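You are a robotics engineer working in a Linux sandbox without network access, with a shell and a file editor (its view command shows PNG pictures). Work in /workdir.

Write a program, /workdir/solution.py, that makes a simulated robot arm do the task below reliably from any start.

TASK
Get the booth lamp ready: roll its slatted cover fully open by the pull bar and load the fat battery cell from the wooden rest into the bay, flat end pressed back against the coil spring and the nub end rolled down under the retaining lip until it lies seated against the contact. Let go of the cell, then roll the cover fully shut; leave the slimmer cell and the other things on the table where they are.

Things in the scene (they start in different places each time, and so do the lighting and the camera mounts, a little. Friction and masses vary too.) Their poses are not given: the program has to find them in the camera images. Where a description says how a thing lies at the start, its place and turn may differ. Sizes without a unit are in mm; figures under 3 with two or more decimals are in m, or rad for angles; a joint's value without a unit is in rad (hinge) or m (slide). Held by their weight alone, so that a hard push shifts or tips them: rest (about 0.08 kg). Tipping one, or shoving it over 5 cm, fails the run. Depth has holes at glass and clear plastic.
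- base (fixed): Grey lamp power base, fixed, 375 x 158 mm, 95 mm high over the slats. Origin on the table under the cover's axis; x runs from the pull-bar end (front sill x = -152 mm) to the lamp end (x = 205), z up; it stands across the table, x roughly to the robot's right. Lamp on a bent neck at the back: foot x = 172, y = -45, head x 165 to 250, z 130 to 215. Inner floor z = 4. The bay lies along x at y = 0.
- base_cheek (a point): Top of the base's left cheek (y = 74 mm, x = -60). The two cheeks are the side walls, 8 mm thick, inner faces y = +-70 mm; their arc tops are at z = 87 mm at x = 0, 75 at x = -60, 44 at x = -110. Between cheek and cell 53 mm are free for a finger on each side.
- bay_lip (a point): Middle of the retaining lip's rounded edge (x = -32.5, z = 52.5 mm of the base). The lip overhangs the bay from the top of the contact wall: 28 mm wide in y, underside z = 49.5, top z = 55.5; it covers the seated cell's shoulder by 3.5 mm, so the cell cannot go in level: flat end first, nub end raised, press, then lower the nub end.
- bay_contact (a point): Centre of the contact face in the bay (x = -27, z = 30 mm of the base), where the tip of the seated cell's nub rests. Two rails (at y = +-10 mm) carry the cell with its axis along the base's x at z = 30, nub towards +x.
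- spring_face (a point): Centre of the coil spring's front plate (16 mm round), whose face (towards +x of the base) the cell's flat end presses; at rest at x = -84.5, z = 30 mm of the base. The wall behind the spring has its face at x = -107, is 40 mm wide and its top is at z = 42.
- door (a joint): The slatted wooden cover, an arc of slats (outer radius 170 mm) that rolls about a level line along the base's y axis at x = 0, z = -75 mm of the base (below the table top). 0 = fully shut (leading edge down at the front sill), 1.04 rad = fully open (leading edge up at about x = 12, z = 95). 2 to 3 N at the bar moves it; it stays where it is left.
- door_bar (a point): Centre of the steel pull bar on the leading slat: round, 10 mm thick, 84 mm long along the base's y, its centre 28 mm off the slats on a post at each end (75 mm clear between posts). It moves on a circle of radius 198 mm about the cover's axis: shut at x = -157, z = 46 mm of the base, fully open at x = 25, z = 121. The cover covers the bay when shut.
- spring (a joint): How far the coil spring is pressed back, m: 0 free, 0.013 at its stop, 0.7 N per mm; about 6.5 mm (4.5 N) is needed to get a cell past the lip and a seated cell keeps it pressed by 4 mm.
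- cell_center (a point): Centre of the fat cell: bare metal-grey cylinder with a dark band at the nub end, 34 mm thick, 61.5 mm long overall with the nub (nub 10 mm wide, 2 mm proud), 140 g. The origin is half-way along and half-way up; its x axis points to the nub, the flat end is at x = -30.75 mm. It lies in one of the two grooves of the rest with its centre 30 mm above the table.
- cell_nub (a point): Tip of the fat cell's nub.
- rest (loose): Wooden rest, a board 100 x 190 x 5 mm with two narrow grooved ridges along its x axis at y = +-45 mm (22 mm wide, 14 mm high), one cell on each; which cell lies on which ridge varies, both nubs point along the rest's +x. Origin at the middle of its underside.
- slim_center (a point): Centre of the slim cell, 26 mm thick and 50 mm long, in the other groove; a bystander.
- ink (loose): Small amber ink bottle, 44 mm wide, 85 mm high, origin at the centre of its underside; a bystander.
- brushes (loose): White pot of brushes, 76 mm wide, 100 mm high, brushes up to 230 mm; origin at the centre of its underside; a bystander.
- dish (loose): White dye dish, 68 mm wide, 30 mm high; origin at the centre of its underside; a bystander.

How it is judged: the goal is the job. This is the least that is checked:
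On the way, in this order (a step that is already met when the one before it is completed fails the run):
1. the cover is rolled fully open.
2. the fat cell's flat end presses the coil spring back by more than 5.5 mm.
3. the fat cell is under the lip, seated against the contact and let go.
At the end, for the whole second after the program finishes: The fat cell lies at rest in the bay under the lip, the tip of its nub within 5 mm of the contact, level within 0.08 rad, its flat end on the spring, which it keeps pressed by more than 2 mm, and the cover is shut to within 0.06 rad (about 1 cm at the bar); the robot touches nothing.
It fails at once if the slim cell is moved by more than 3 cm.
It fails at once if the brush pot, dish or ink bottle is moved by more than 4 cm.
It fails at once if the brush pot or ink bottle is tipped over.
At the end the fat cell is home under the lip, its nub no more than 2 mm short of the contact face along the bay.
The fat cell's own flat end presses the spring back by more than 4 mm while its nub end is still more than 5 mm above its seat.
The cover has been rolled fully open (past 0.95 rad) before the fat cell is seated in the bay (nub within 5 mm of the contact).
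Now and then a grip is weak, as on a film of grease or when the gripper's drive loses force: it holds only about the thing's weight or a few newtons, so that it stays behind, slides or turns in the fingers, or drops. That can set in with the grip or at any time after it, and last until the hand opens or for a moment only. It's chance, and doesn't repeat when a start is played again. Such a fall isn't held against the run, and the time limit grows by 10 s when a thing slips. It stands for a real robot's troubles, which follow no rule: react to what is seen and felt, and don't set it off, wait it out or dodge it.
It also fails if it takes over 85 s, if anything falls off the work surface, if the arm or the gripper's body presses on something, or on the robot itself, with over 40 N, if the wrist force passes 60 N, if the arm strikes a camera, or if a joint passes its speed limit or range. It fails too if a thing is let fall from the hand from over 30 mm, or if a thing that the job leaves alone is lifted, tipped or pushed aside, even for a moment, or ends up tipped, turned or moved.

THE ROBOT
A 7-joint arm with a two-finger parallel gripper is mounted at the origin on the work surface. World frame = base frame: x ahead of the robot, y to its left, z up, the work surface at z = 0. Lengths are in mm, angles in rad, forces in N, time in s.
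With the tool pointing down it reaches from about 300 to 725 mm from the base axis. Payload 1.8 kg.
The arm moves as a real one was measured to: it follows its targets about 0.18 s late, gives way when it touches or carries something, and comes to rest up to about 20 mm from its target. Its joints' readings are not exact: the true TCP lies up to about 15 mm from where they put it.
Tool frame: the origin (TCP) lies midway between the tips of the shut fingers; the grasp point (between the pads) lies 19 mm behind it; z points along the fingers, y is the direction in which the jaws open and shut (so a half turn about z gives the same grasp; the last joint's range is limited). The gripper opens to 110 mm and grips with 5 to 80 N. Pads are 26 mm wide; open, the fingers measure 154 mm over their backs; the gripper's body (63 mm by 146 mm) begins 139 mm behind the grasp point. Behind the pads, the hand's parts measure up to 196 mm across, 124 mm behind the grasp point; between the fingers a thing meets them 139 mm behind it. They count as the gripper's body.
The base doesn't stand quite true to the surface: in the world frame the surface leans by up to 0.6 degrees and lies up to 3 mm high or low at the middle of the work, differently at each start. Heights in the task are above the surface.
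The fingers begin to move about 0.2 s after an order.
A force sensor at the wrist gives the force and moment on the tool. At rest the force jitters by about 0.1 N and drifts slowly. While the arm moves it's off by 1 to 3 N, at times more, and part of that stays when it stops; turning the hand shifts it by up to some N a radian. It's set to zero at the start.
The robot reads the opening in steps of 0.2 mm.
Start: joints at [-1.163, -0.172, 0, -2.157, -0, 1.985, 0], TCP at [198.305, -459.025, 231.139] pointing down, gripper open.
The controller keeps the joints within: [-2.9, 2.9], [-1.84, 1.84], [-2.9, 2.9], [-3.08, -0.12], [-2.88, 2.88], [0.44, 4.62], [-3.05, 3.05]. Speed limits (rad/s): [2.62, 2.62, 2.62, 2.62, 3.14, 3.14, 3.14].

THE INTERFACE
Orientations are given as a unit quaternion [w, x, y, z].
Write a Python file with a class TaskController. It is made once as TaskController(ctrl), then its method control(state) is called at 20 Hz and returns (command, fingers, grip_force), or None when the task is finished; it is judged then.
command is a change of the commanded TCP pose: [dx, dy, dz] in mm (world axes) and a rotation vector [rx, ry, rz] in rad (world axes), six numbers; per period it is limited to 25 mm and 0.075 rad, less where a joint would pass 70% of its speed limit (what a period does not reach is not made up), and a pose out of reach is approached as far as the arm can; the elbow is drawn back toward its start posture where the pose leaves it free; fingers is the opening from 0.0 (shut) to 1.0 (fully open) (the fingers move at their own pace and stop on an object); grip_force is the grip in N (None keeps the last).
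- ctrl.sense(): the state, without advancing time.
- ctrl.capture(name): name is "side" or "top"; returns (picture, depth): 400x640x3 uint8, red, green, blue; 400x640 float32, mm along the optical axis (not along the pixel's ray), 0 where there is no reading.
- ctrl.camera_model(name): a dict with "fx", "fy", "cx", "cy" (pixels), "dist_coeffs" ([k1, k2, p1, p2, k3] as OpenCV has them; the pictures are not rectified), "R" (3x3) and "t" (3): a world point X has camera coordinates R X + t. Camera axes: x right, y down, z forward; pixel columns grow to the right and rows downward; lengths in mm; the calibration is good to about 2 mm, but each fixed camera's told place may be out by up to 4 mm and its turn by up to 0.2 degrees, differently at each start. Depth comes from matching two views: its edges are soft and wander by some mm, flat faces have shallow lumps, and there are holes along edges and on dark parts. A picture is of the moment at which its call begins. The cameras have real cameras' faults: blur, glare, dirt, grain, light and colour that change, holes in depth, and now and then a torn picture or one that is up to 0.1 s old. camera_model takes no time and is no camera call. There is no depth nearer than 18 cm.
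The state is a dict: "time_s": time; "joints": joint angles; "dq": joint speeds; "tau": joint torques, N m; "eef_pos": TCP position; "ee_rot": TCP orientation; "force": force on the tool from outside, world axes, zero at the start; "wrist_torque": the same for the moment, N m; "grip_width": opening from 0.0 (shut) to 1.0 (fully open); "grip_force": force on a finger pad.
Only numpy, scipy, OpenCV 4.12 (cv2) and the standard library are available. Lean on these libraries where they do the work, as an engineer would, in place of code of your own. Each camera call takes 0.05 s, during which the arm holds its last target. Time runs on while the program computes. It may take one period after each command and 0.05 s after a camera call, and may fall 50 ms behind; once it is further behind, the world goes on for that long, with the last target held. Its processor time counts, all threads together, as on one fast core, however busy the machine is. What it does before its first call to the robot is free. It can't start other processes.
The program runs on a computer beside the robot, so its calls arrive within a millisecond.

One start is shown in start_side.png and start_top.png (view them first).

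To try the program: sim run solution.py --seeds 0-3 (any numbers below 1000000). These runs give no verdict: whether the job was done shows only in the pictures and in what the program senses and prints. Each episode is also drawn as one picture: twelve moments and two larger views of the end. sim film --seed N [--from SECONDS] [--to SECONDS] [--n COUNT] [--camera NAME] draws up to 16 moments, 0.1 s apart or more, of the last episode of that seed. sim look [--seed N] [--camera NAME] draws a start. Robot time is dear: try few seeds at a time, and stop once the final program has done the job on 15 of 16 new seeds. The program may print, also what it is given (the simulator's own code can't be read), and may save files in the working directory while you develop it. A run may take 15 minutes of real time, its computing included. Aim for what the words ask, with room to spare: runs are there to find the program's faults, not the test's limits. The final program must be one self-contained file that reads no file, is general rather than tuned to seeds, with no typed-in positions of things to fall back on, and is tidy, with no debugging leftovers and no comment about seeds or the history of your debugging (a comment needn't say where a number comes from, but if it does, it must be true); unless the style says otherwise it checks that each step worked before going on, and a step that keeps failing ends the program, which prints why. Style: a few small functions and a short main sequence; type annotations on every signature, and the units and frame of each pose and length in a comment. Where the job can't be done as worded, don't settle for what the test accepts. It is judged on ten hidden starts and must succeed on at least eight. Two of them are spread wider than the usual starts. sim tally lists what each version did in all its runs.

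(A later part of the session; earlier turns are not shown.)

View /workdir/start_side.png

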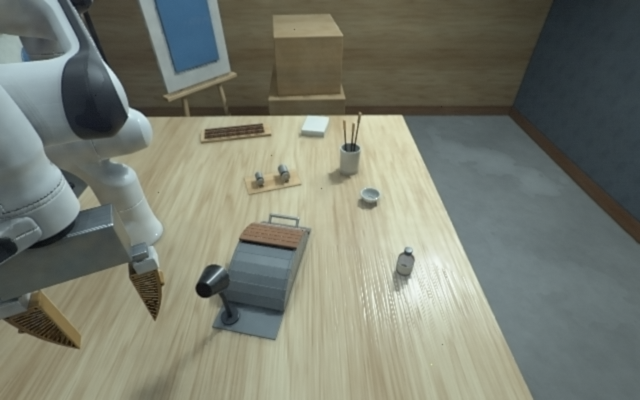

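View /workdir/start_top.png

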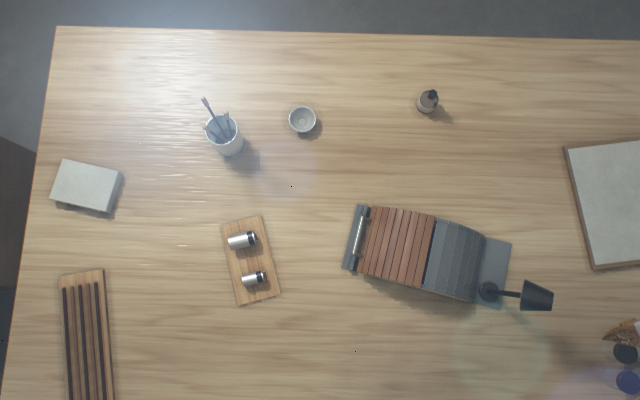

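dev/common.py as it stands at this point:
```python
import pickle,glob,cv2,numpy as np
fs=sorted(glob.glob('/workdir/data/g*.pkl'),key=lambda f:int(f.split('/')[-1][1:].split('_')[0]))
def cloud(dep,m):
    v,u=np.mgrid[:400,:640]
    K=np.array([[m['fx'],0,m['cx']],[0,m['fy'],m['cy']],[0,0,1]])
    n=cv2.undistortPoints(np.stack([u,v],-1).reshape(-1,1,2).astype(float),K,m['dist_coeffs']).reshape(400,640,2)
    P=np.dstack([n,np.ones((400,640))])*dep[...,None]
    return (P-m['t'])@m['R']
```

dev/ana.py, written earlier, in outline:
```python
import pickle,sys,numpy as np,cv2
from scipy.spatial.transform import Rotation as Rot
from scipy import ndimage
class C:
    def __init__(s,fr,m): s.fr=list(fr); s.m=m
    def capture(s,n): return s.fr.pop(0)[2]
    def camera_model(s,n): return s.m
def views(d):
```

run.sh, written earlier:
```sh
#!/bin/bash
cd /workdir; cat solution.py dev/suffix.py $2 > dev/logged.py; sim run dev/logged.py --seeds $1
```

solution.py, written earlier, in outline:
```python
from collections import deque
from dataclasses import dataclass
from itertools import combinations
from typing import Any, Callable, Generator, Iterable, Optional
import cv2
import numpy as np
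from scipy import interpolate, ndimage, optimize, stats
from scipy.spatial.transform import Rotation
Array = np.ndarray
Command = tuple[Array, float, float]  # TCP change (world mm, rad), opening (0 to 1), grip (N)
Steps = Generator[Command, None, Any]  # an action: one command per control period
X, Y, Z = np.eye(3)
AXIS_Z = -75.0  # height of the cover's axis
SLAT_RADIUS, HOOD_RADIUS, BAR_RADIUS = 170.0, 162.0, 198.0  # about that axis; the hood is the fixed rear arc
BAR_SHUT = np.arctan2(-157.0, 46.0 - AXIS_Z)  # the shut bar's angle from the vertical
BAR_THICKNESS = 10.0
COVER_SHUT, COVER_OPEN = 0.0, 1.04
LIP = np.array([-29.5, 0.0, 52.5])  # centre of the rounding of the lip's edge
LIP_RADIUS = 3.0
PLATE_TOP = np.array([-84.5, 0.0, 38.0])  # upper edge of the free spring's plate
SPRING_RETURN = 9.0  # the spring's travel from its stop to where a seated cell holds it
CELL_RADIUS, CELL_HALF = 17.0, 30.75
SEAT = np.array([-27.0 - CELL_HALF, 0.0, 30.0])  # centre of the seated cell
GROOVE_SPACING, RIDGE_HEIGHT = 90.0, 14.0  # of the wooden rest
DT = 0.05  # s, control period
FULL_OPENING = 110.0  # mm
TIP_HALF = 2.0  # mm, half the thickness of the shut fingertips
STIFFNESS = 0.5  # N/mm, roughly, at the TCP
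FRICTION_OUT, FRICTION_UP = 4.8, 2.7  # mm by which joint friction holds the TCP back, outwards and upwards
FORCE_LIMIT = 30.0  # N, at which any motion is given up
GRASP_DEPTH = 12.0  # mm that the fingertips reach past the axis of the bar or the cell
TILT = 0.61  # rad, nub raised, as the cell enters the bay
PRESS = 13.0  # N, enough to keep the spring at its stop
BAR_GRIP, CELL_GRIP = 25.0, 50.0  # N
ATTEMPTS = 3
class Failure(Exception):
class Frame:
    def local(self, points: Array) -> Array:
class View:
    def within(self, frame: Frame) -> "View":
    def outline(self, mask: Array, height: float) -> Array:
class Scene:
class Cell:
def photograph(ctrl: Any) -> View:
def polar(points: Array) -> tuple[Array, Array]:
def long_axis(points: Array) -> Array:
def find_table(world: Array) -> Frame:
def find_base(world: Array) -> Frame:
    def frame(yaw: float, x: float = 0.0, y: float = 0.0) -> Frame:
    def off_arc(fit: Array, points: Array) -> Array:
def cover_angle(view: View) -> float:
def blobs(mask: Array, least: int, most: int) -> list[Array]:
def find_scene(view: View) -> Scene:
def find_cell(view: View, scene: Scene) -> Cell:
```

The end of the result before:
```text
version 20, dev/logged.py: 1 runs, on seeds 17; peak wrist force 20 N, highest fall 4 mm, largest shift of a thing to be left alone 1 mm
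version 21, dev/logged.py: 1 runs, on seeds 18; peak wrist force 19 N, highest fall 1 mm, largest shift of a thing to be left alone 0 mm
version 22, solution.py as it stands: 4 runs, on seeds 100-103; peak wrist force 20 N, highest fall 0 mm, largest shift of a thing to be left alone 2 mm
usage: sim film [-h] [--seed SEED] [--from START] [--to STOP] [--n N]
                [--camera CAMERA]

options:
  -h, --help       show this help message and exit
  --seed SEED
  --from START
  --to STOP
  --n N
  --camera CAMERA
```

```bash
cd /workdir && sim run solution.py --seeds 104-109; sim tally | tail -1
```

```text
seed 104: ran (52.85 s, 0.05 s of it while the program computed)
  peaks (forces smoothed over 0.04 s; joint_speed as a share of its limit): {'wrist_N': 16.95, 'joint_speed': 0.39}
  printed:
    Done: the cell is seated and the cover is shut.
seed 105: ran (51.25 s, 0.1 s of it while the program computed)
  peaks (forces smoothed over 0.04 s; joint_speed as a share of its limit): {'wrist_N': 18.47, 'joint_speed': 0.36}
  printed:
    Done: the cell is seated and the cover is shut.
seed 106: ran (51.01 s, 0.11 s of it while the program computed)
  peaks (forces smoothed over 0.04 s; joint_speed as a share of its limit): {'wrist_N': 18.65, 'joint_speed': 0.47}
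  printed:
    Done: the cell is seated and the cover is shut.
seed 107: ran (51.72 s, 0.17 s of it while the program computed)
  peaks (forces smoothed over 0.04 s; joint_speed as a share of its limit): {'wrist_N': 18.12, 'joint_speed': 0.47}
  printed:
    Done: the cell is seated and the cover is shut.
seed 108: ran (51.71 s, 0.16 s of it while the program computed)
  peaks (forces smoothed over 0.04 s; joint_speed as a share of its limit): {'wrist_N': 19.37, 'joint_speed': 0.38}
  printed:
    Done: the cell is seated and the cover is shut.
seed 109: ran (51.16 s, 0.16 s of it while the program computed)
  peaks (forces smoothed over 0.04 s; joint_speed as a share of its limit): {'wrist_N': 18.35, 'joint_speed': 0.4}
  printed:
    Done: the cell is seated and the cover is shut.
seed 104 drawn, picture: /workdir/pics/film_80_104.png
seed 105 drawn, picture: /workdir/pics/film_80_105.png
seed 106 drawn, picture: /workdir/pics/film_80_106.png
seed 107 drawn, picture: /workdir/pics/film_80_107.png
seed 108 drawn, picture: /workdir/pics/film_80_108.png
seed 109 drawn, picture: /workdir/pics/film_80_109.png
6 run
version 22, solution.py as it stands: 10 runs, on seeds 100-109; peak wrist force 20 N, highest fall 0 mm, largest shift of a thing to be left alone 2 mm
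```

```bash
cd /workdir && sim run solution.py --seeds 110-115; sim tally | tail -1
```

```text
seed 110: ran (71.75 s, 0.3 s of it while the program computed)
  peaks (forces smoothed over 0.04 s; joint_speed as a share of its limit): {'wrist_N': 19.41, 'joint_speed': 0.47}
  printed:
    Trouble in loading the cell: the cell slid in the fingers.
    Done: the cell is seated and the cover is shut.
seed 111: ran (52.53 s, 0.23 s of it while the program computed)
  peaks (forces smoothed over 0.04 s; joint_speed as a share of its limit): {'wrist_N': 17.53, 'joint_speed': 0.44}
  printed:
    Done: the cell is seated and the cover is shut.
seed 112: ran (52.58 s, 0.18 s of it while the program computed)
  peaks (forces smoothed over 0.04 s; joint_speed as a share of its limit): {'wrist_N': 17.57, 'joint_speed': 0.37}
  printed:
    Done: the cell is seated and the cover is shut.
seed 113: ran (50.59 s, 0.24 s of it while the program computed)
  peaks (forces smoothed over 0.04 s; joint_speed as a share of its limit): {'wrist_N': 18.86, 'joint_speed': 0.47}
  printed:
    Done: the cell is seated and the cover is shut.
seed 114: ran (52.81 s, 0.21 s of it while the program computed)
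  peaks (forces smoothed over 0.04 s; joint_speed as a share of its limit): {'wrist_N': 17.02, 'joint_speed': 0.43}
  printed:
    Done: the cell is seated and the cover is shut.
seed 115: ran (51.13 s, 0.18 s of it while the program computed)
  peaks (forces smoothed over 0.04 s; joint_speed as a share of its limit): {'wrist_N': 18.99, 'joint_speed': 0.47}
  printed:
    Done: the cell is seated and the cover is shut.
seed 110 drawn, picture: /workdir/pics/film_86_110.png
seed 111 drawn, picture: /workdir/pics/film_86_111.png
seed 112 drawn, picture: /workdir/pics/film_86_112.png
seed 113 drawn, picture: /workdir/pics/film_86_113.png
seed 114 drawn, picture: /workdir/pics/film_86_114.png
seed 115 drawn, picture: /workdir/pics/film_86_115.png
6 run
version 22, solution.py as it stands: 16 runs, on seeds 100-115; peak wrist force 20 N, highest fall 0 mm, largest shift of a thing to be left alone 2 mm
```

View /workdir/pics/film_86_110.png

```bash
cd /workdir && sim film --seed 100 --from 39.5 --to 41 --n 2 --camera top; sim film --seed 110 --from 29 --to 62 --n 16 --camera side; python3 -c "
import cv2,glob,os
for f in sorted(glob.glob('pics/*'),key=os.path.getmtime)[-2:]: print(f,cv2.imread(f).shape)"
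```

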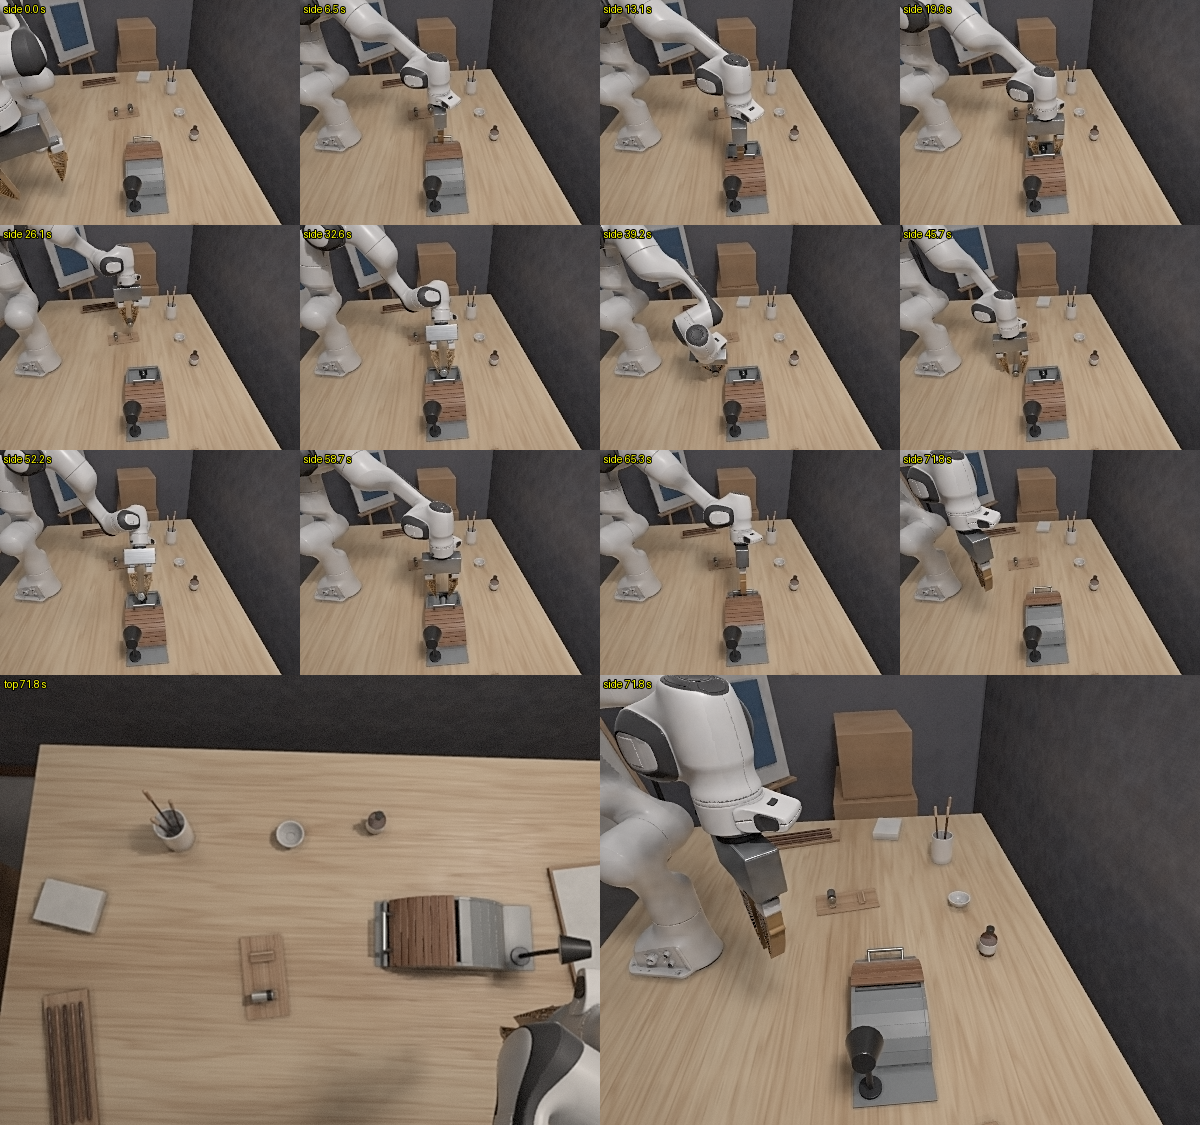

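```text
picture: /workdir/pics/part_0_100.png
picture: /workdir/pics/part_1_110.png
pics/part_0_100.png (450, 1200, 3)
pics/part_1_110.png (900, 1200, 3)
```

```bash
cd /workdir && cat > dev/check.py <<'E'
import subprocess,cv2,numpy as np
T={100:51.23,101:52.37,102:51.22,103:50.81,104:52.85,105:51.25,106:51.01,107:51.72,108:51.71,109:51.16,110:71.75,111:52.53,112:52.58,113:50.59,114:52.81,115:51.13}
for s,t in T.items():
    o=subprocess.run(f"sim film --seed {s} --from {t-11.2:.2f} --to {t:.2f} --n 2 --camera top",shell=True,capture_output=True,text=True).stdout
    im=cv2.imread(o.split()[-1]); cv2.imwrite(f'data/chk{s}.png',im)
print(im.shape)
E
python3 dev/check.py; python3 - <<'E'
import cv2,numpy as np
rows=[]
for s in range(100,116):
    im=cv2.imread(f'/workdir/data/chk{s}.png')
    a=im[150:350,290:560]; b=im[150:350,890:1160]
    t=np.hstack([a,b]).copy(); cv2.putText(t,str(s),(3,16),0,.6,(0,0,255),2); rows.append(t)
for k in range(2):
    r=rows[8*k:8*k+8]
    cv2.imwrite(f'/workdir/pics/chk{k}.png',cv2.resize(np.vstack([np.hstack(r[i:i+2]) for i in range(0,8,2)]),None,fx=1.5,fy=1.5,interpolation=cv2.INTER_CUBIC))
E
```

```text
(450, 1200, 3)
```

View /workdir/pics/chk0.png

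View /workdir/pics/chk1.png

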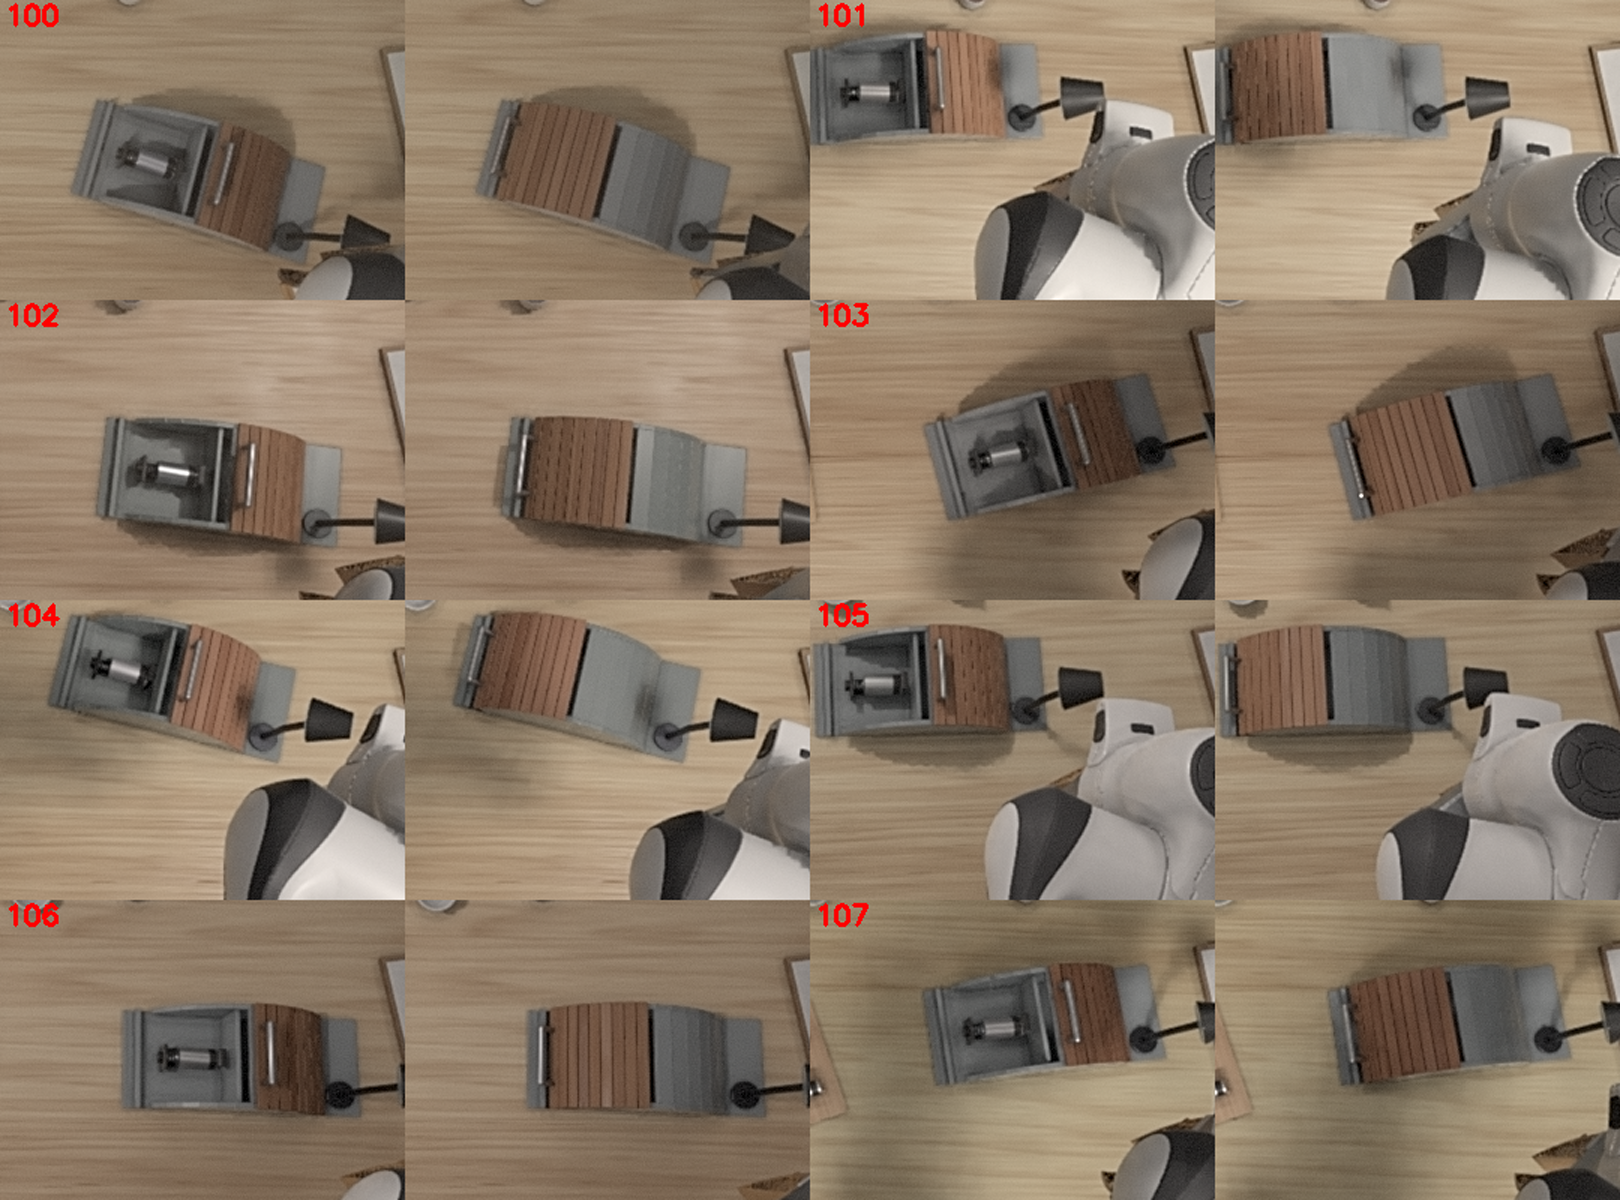

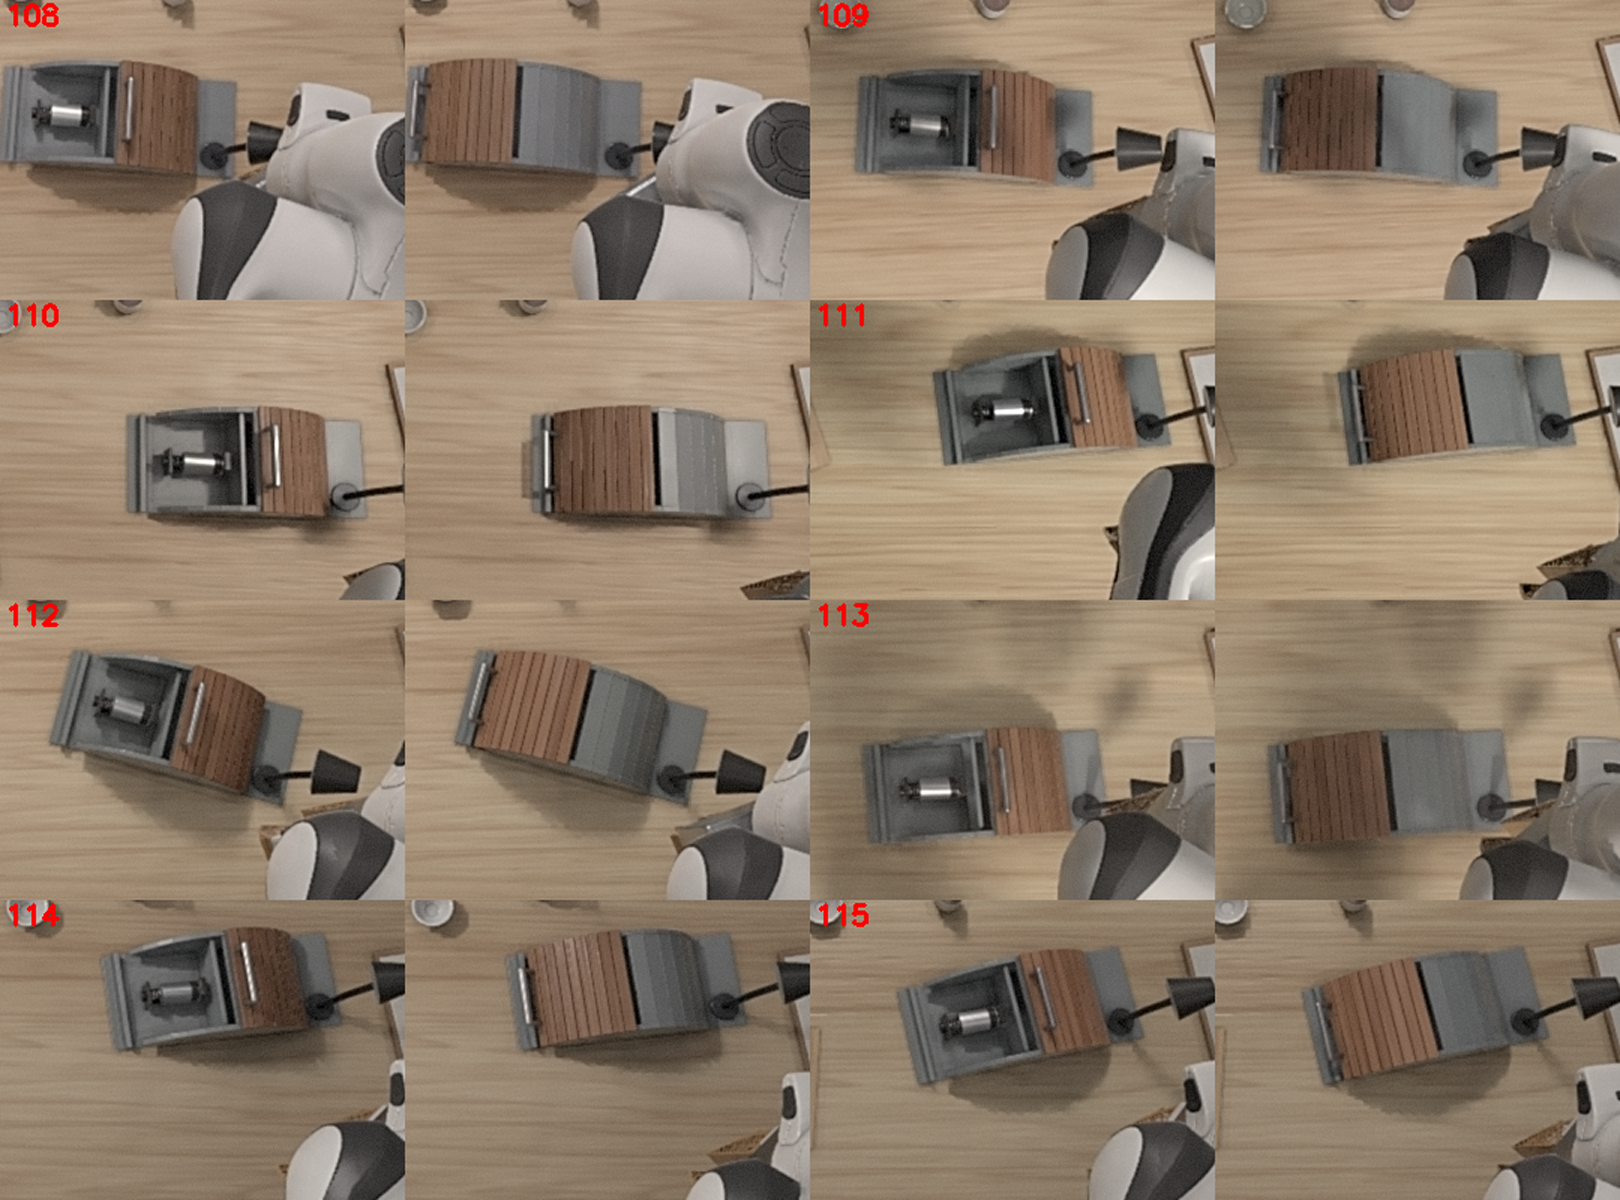

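```bash
cd /workdir && python3 - <<'E'
import cv2,numpy as np
c={111:(1008-810,410-300),115:(980-810,1022-900),103:(1005-810,456-300),110:(200,463-300),107:(1000-810,1028-900),114:(178,995-900)}
ts=[]
for s,(x,y) in c.items():
    im=cv2.imread(f'data/chk{s}.png'); x=int(x/1.5+290); y=int(y/1.5+150)
    t=cv2.resize(im[y-45:y+45,x-55:x+55],None,fx=5,fy=5,interpolation=cv2.INTER_CUBIC)
    t=(255*(t/255.)**0.6).astype(np.uint8); cv2.putText(t,str(s),(3,20),0,.8,(0,0,255),2); ts.append(t)
cv2.imwrite('pics/z.png',np.vstack([np.hstack(ts[:3]),np.hstack(ts[3:])]))
E
```

View /workdir/pics/z.png

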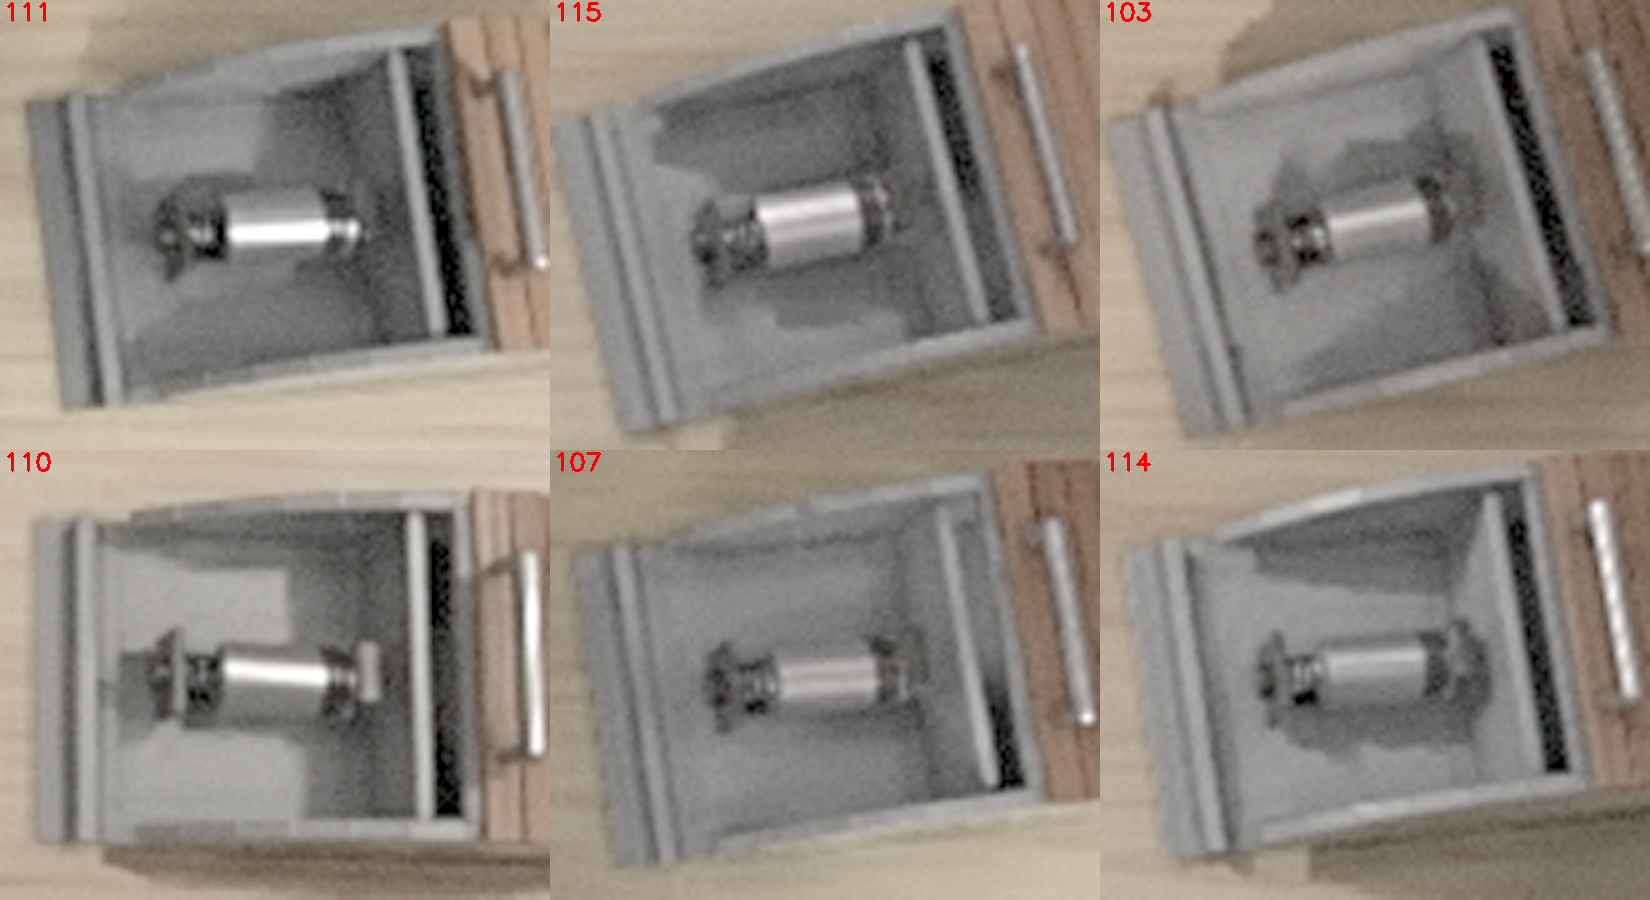

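```bash
cd /workdir && cat dev/bay.py dev/suffix.py dev/run.sh; ls -t data | head -40
```

```text
from common import *
import sys; sys.path.insert(0,'/workdir'); import solution as S
from ana import C,views
np.set_printoptions(precision=1,suppress=True,linewidth=200)
rows=[]
for tag in sys.argv[1:]:
    d=pickle.load(open('data/r_%s.pkl'%tag,'rb')); base,V=views(d); m=d['m']; L=d['log']
    V=[v for v in V if S.cover_angle(v[1])>.9]; sc=S.find_scene(V[0][1]); c=S.find_cell(V[-1][1],sc)
    e=[r for r in L if any('ease' in x for x in r['w'])]
    print(tag,'vis',c.centre-S.SEAT,'err',L[-1]['err'],*(('ease',e[0]['pos'],e[-1]['pos'],e[-1]['F']) if e else ()))
    y,x=np.mgrid[30:-30:-.25,-122:-10:.25]; P=np.dstack([x,y,np.where(x>-32,55,np.where(x<-104,42,30))]); c=(P@base.turn.as_matrix().T+base.origin)@m['R'].T+m['t']
    r=cv2.remap(V[-1][2][...,::-1].copy(),(c[...,0]/c[...,2]*m['fx']+m['cx']).astype(np.float32),(c[...,1]/c[...,2]*m['fy']+m['cy']).astype(np.float32),cv2.INTER_CUBIC)
    r=cv2.convertScaleAbs(r,alpha=130/np.median(r)); r[[52,120,188],::3]=(0,255,0); cv2.putText(r,tag,(5,20),0,.7,(0,0,255),2); rows.append(r)
rows+=[rows[0]*0]*(-len(rows)%4)
cv2.imwrite('pics/d.png',np.vstack([np.hstack(rows[i:i+4]) for i in range(0,len(rows),4)]))

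import pickle as _pk, traceback as _tb
np.set_printoptions(precision=1,suppress=True,linewidth=200)
_Base=TaskController
class _Ctrl:
    def __init__(s,c): s.c=c; s.frames=[]
    def capture(s,n):
        r=s.c.capture(n); s.frames.append((s.c.sense()['time_s'],n,r)); return r
    def __getattr__(s,k): return getattr(s.c,k)
class TaskController(_Base):
    def __init__(s,ctrl):
        s.k=_Ctrl(ctrl); super().__init__(s.k); s.log=[]; s.tag=int(abs(ctrl.camera_model('top')['t'][0])*1000)
    def where(s):
        g=s.steps; n=[]
        while g is not None and getattr(g,'gi_frame',None): n.append('%s:%d'%(g.gi_code.co_name,g.gi_frame.f_lineno)); g=g.gi_yieldfrom
        return n
    def control(s,st):
        try: o=super().control(st)
        except Exception: _tb.print_exc(); print(_tb.format_exc()); o=None
        a=s.arm
        if a:
            if o is not None and 'FAULT' in globals(): o=FAULT(s,st,o)
            s.log.append(dict(t=st['time_s'],w=s.where(),pose=a.pose.copy(),due=a.due.copy(),pos=a.position,F=a.force,err=a.error.copy(),trim=a.trim.copy(),wd=a.width,gf=st['grip_force'],q=st['joints'],M=st['wrist_torque'],tw=(attitude(a.due)*a.turn.inv()).as_rotvec(),zero=a.zero.copy()))
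        if o is None or len(s.log)%400==0 or (st['time_s']>84 and len(s.log)%40==0):
            _pk.dump(dict(log=s.log,frames=s.k.frames if o is None else [],m=s.k.camera_model('top'),base=(a.base.turn.as_quat(),a.base.origin) if a else None),open('/workdir/data/r_%d.pkl'%s.tag,'wb'))
        if o is None: print('tag',s.tag,'error',a.error if a else None)
        return o
#!/bin/bash
cd /workdir; cat solution.py dev/suffix.py $2 > dev/logged.py; sim run dev/logged.py --seeds $1
chk115.png
chk114.png
chk113.png
chk112.png
chk111.png
chk110.png
chk109.png
chk108.png
chk107.png
chk106.png
chk105.png
chk104.png
chk103.png
chk102.png
chk101.png
chk100.png
r_121542.pkl
r_100429.pkl
r_78832.pkl
r_135605.pkl
r_127584.pkl
r_131050.pkl
r_119925.pkl
r_133864.pkl
r_85294.pkl
r_60767.pkl
r_104602.pkl
r_172896.pkl
r_139079.pkl
r_127769.pkl
g43_125510.pkl
g42_92817.pkl
g41_139079.pkl
g40_125956.pkl
g39_91568.pkl
g38_106928.pkl
g37_127803.pkl
g36_88032.pkl
g35_130840.pkl
g34_50549.pkl
```

```bash
cd /workdir && python3 dev/bay.py 121542 100429 78832 135605 131050 119925 133864 85294 60767 104602 172896 139079 2>&1 | tail -20
```

View /workdir/pics/d.png

```text
121542 vis [-0.9 -0.7  0.8] err [ 7.5  5.6 11.6] ease [-65.9   0.1  20.1] [-56.5   0.8  20.3] [-2.6  0.6  2. ]
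100429 vis [1.3 1.4 1.4] err [13.  11.4  4.6] ease [-67.6  -1.1  22.4] [-57.9   0.6  22.1] [-2.8 -0.1  2.2]
78832 vis [-0.4  3.4 -0.6] err [ 7.1 11.8  3.2] ease [-63.9   0.7  20. ] [-54.2   0.4  19.6] [-2.3  0.9  1.5]
135605 vis [-2.5  4.3 -0.8] err [13.6  6.4 -1.9]
131050 vis [-0.1  3.  -0.6] err [13.7  1.5  4.7] ease [-67.6   1.2  17.6] [-57.5   0.8  17.9] [-2.3  1.   2.2]
119925 vis [-1.2  0.6  0.8] err [11.  11.2  2.4] ease [-56.7   0.8  31.2] [-46.5   0.8  31.3] [-2.3  1.   5.2]
133864 vis [ 0.6  0.9 -0.4] err [ 7.7 10.4  7.6] ease [-67.9   0.2  21. ] [-58.2   0.2  21. ] [-2.9  0.4  2.5]
85294 vis [-1.6 -0.4  0.6] err [ 9.9 10.   5.3] ease [-63.1   0.4  19.6] [-53.4   0.5  19.7] [-2.3  0.3  1.7]
60767 vis [-1.1  0.1 -1.3] err [15.3  0.4  2.2] ease [-67.6   0.1  16.9] [-57.6  -0.1  16.6] [-2.6  0.1  1.4]
104602 vis [-1.5 -0.8  0.1] err [8.3 3.2 1.4] ease [-66.2   1.7  18.2] [-56.6  -0.3  19.9] [-2.9  0.6  3.4]
172896 vis [ 1.6 -1.9  0.6] err [12.7  2.6  4.5] ease [-68.5  -0.6  20.8] [-59.1   0.2  20.5] [-2.9  0.6  1.6]
139079 vis [ 0.3  0.7 -0.4] err [12.8  7.9  5.1] ease [-69.3  -1.8  20. ] [-59.5   0.2  19.5] [-2.4 -0.7  0.6]
```

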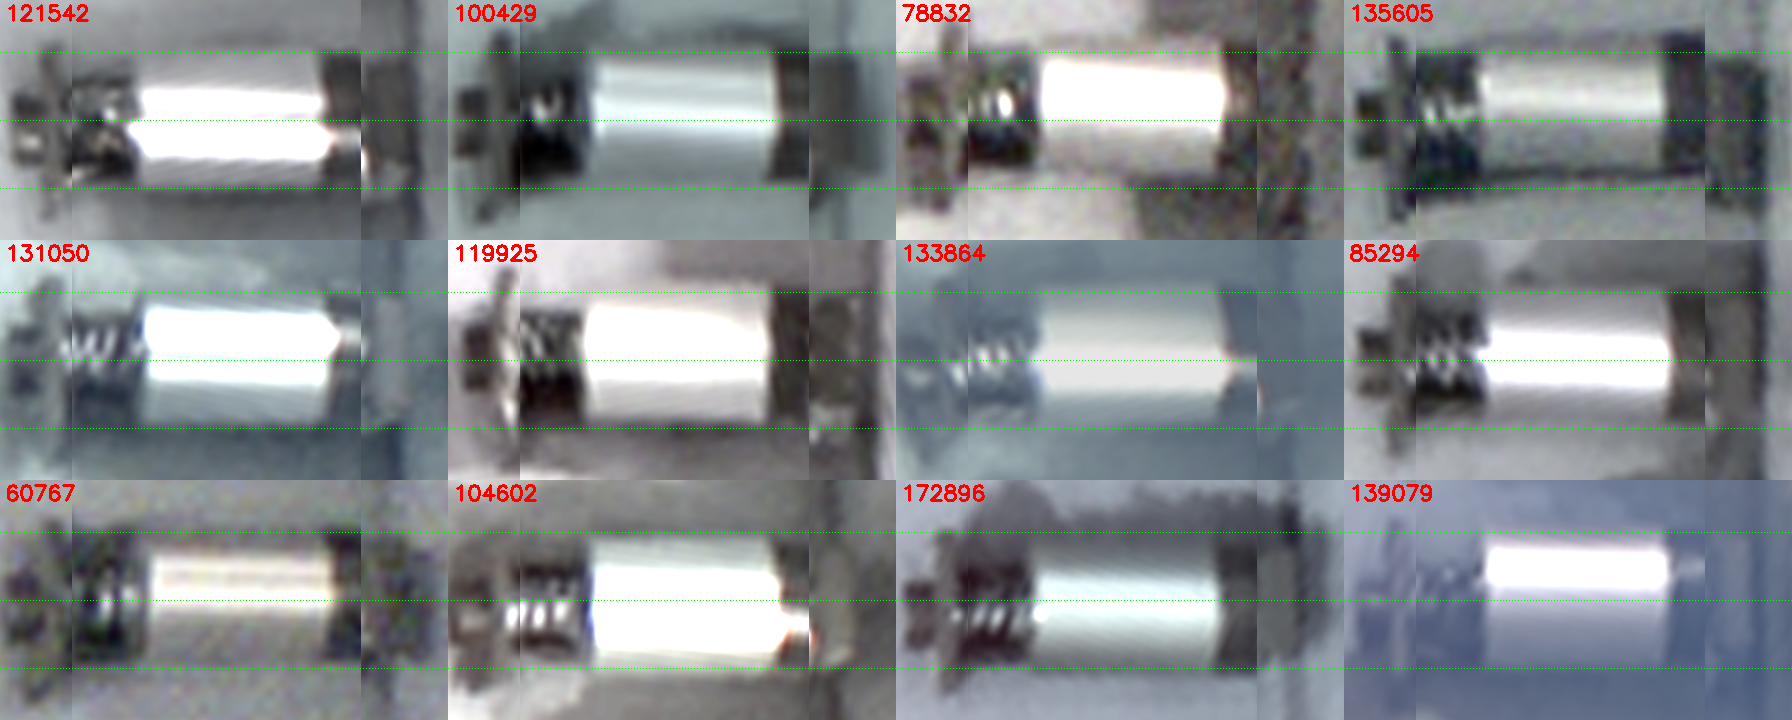

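```bash
cd /workdir && cat > dev/yaw.py <<'E'
from common import *
import sys; sys.path.insert(0,'/workdir'); import solution as S
from ana import C,views
from scipy import ndimage
np.set_printoptions(precision=1,suppress=True,linewidth=200)
for tag in sys.argv[1:]:
    d=pickle.load(open('data/r_%s.pkl'%tag,'rb')); base,V=views(d); m=d['m']; L=d['log']
    V=[v for v in V if S.cover_angle(v[1])>.9]; sc=S.find_scene(V[0][1]); c=S.find_cell(V[-1][1],sc)
    def rect(x,y,z):
        P=np.dstack([x,y,z+0*x]); c=(P@base.turn.as_matrix().T+base.origin)@m['R'].T+m['t']
        uv=cv2.projectPoints(c.reshape(-1,3),np.zeros(3),np.zeros(3),np.array([[m['fx'],0,m['cx']],[0,m['fy'],m['cy']],[0,0,1]]),np.array(m['dist_coeffs']))[0].reshape(*x.shape,2)
        return ndimage.map_coordinates(V[-1][1].grey,[uv[...,1],uv[...,0]],order=3)
    def slope(x0,x1,yc,z,h):
        u,v=np.mgrid[x0:x1:1.,-h:h:.25]
        sc=[np.var(np.gradient(rect(u,yc+v+(u-(x0+x1)/2)*np.tan(np.radians(a)),z).mean(0))) for a in np.arange(-9,9,.25)]
        return np.arange(-9,9,.25)[np.argmax(sc)]
    # sill direction: a line along y
    u,v=np.mgrid[-55:55:1.,-165:-135:.25]
    s=[np.var(np.gradient(rect(v-u*np.tan(np.radians(a)),u,20).mean(0))) for a in np.arange(-5,5,.1)]
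    e=[r for r in L if any('ease' in x for x in r['w'])]
    cy=slope(-82,-48,0,38,20)
    print(tag,'cell yaw',cy,'sill %.1f'%np.arange(-5,5,.1)[np.argmax(s)],'cy %.1f nub y %.1f'%(c.centre[1],c.centre[1]+30.75*np.tan(np.radians(cy))),*(('tw',np.degrees(e[-1]['tw']),'yaw %.2f'%e[-1]['pose'][5],'q7 %.2f'%e[-1]['q'][6],'M',e[-1]['M']) if e else ()))
E
python3 dev/yaw.py 121542 100429 78832 135605 131050 119925 133864 85294 60767 104602 172896 139079 127769
```

```text
121542 cell yaw -1.5 sill 0.9 cy -0.7 nub y -1.5 tw [-0.6 -1.4 -0. ] yaw 3.14 q7 -1.40 M [ 0.8 -0.3  0.1]
100429 cell yaw -3.0 sill -0.1 cy 1.4 nub y -0.2 tw [-0.5 -1.7  0.1] yaw 3.14 q7 -1.70 M [0.5 0.2 0. ]
78832 cell yaw -5.25 sill -1.7 cy 3.4 nub y 0.5 tw [-0.3 -1.6  0.1] yaw 3.14 q7 -1.63 M [ 0.6 -0.3 -0.1]
135605 cell yaw -0.75 sill 0.1 cy 4.3 nub y 3.9
131050 cell yaw -2.25 sill -0.0 cy 3.0 nub y 1.8 tw [-0.5 -0.8 -0.2] yaw 3.14 q7 -1.90 M [ 0.5 -0.1 -0. ]
119925 cell yaw -2.5 sill -0.7 cy 0.6 nub y -0.7 tw [-0.2 -1.6  0. ] yaw 3.14 q7 -1.38 M [ 0.2 -0.4 -0. ]
133864 cell yaw 0.25 sill 0.9 cy 0.9 nub y 1.1 tw [-0.5 -1.3  0. ] yaw 3.14 q7 -1.63 M [ 0.8 -0.3 -0. ]
85294 cell yaw -3.0 sill -0.3 cy -0.4 nub y -2.0 tw [-0.3 -1.4 -0. ] yaw 3.14 q7 -1.50 M [ 0.5 -0.3  0. ]
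60767 cell yaw -1.25 sill 1.0 cy 0.1 nub y -0.5 tw [ 0.2 -1.1 -0.1] yaw 3.14 q7 -1.94 M [0.6 0.1 0. ]
104602 cell yaw -1.5 sill 0.9 cy -0.8 nub y -1.6 tw [-0.4 -0.8 -0.1] yaw 3.14 q7 -1.98 M [ 0.7 -0.  -0. ]
172896 cell yaw -1.5 sill 1.6 cy -1.9 nub y -2.8 tw [-1.2 -0.7 -0. ] yaw 3.14 q7 -1.82 M [0.8 0.1 0. ]
139079 cell yaw -1.25 sill 0.7 cy 0.7 nub y 0.0 tw [-0.1 -1.1  0. ] yaw 3.14 q7 -1.66 M [0.6 0.4 0. ]
127769 cell yaw -3.5 sill -1.4 cy 1.9 nub y 0.0 tw [-0.7 -0.9 -0. ] yaw 3.14 q7 -1.73 M [ 0.7  0.1 -0.1]
```

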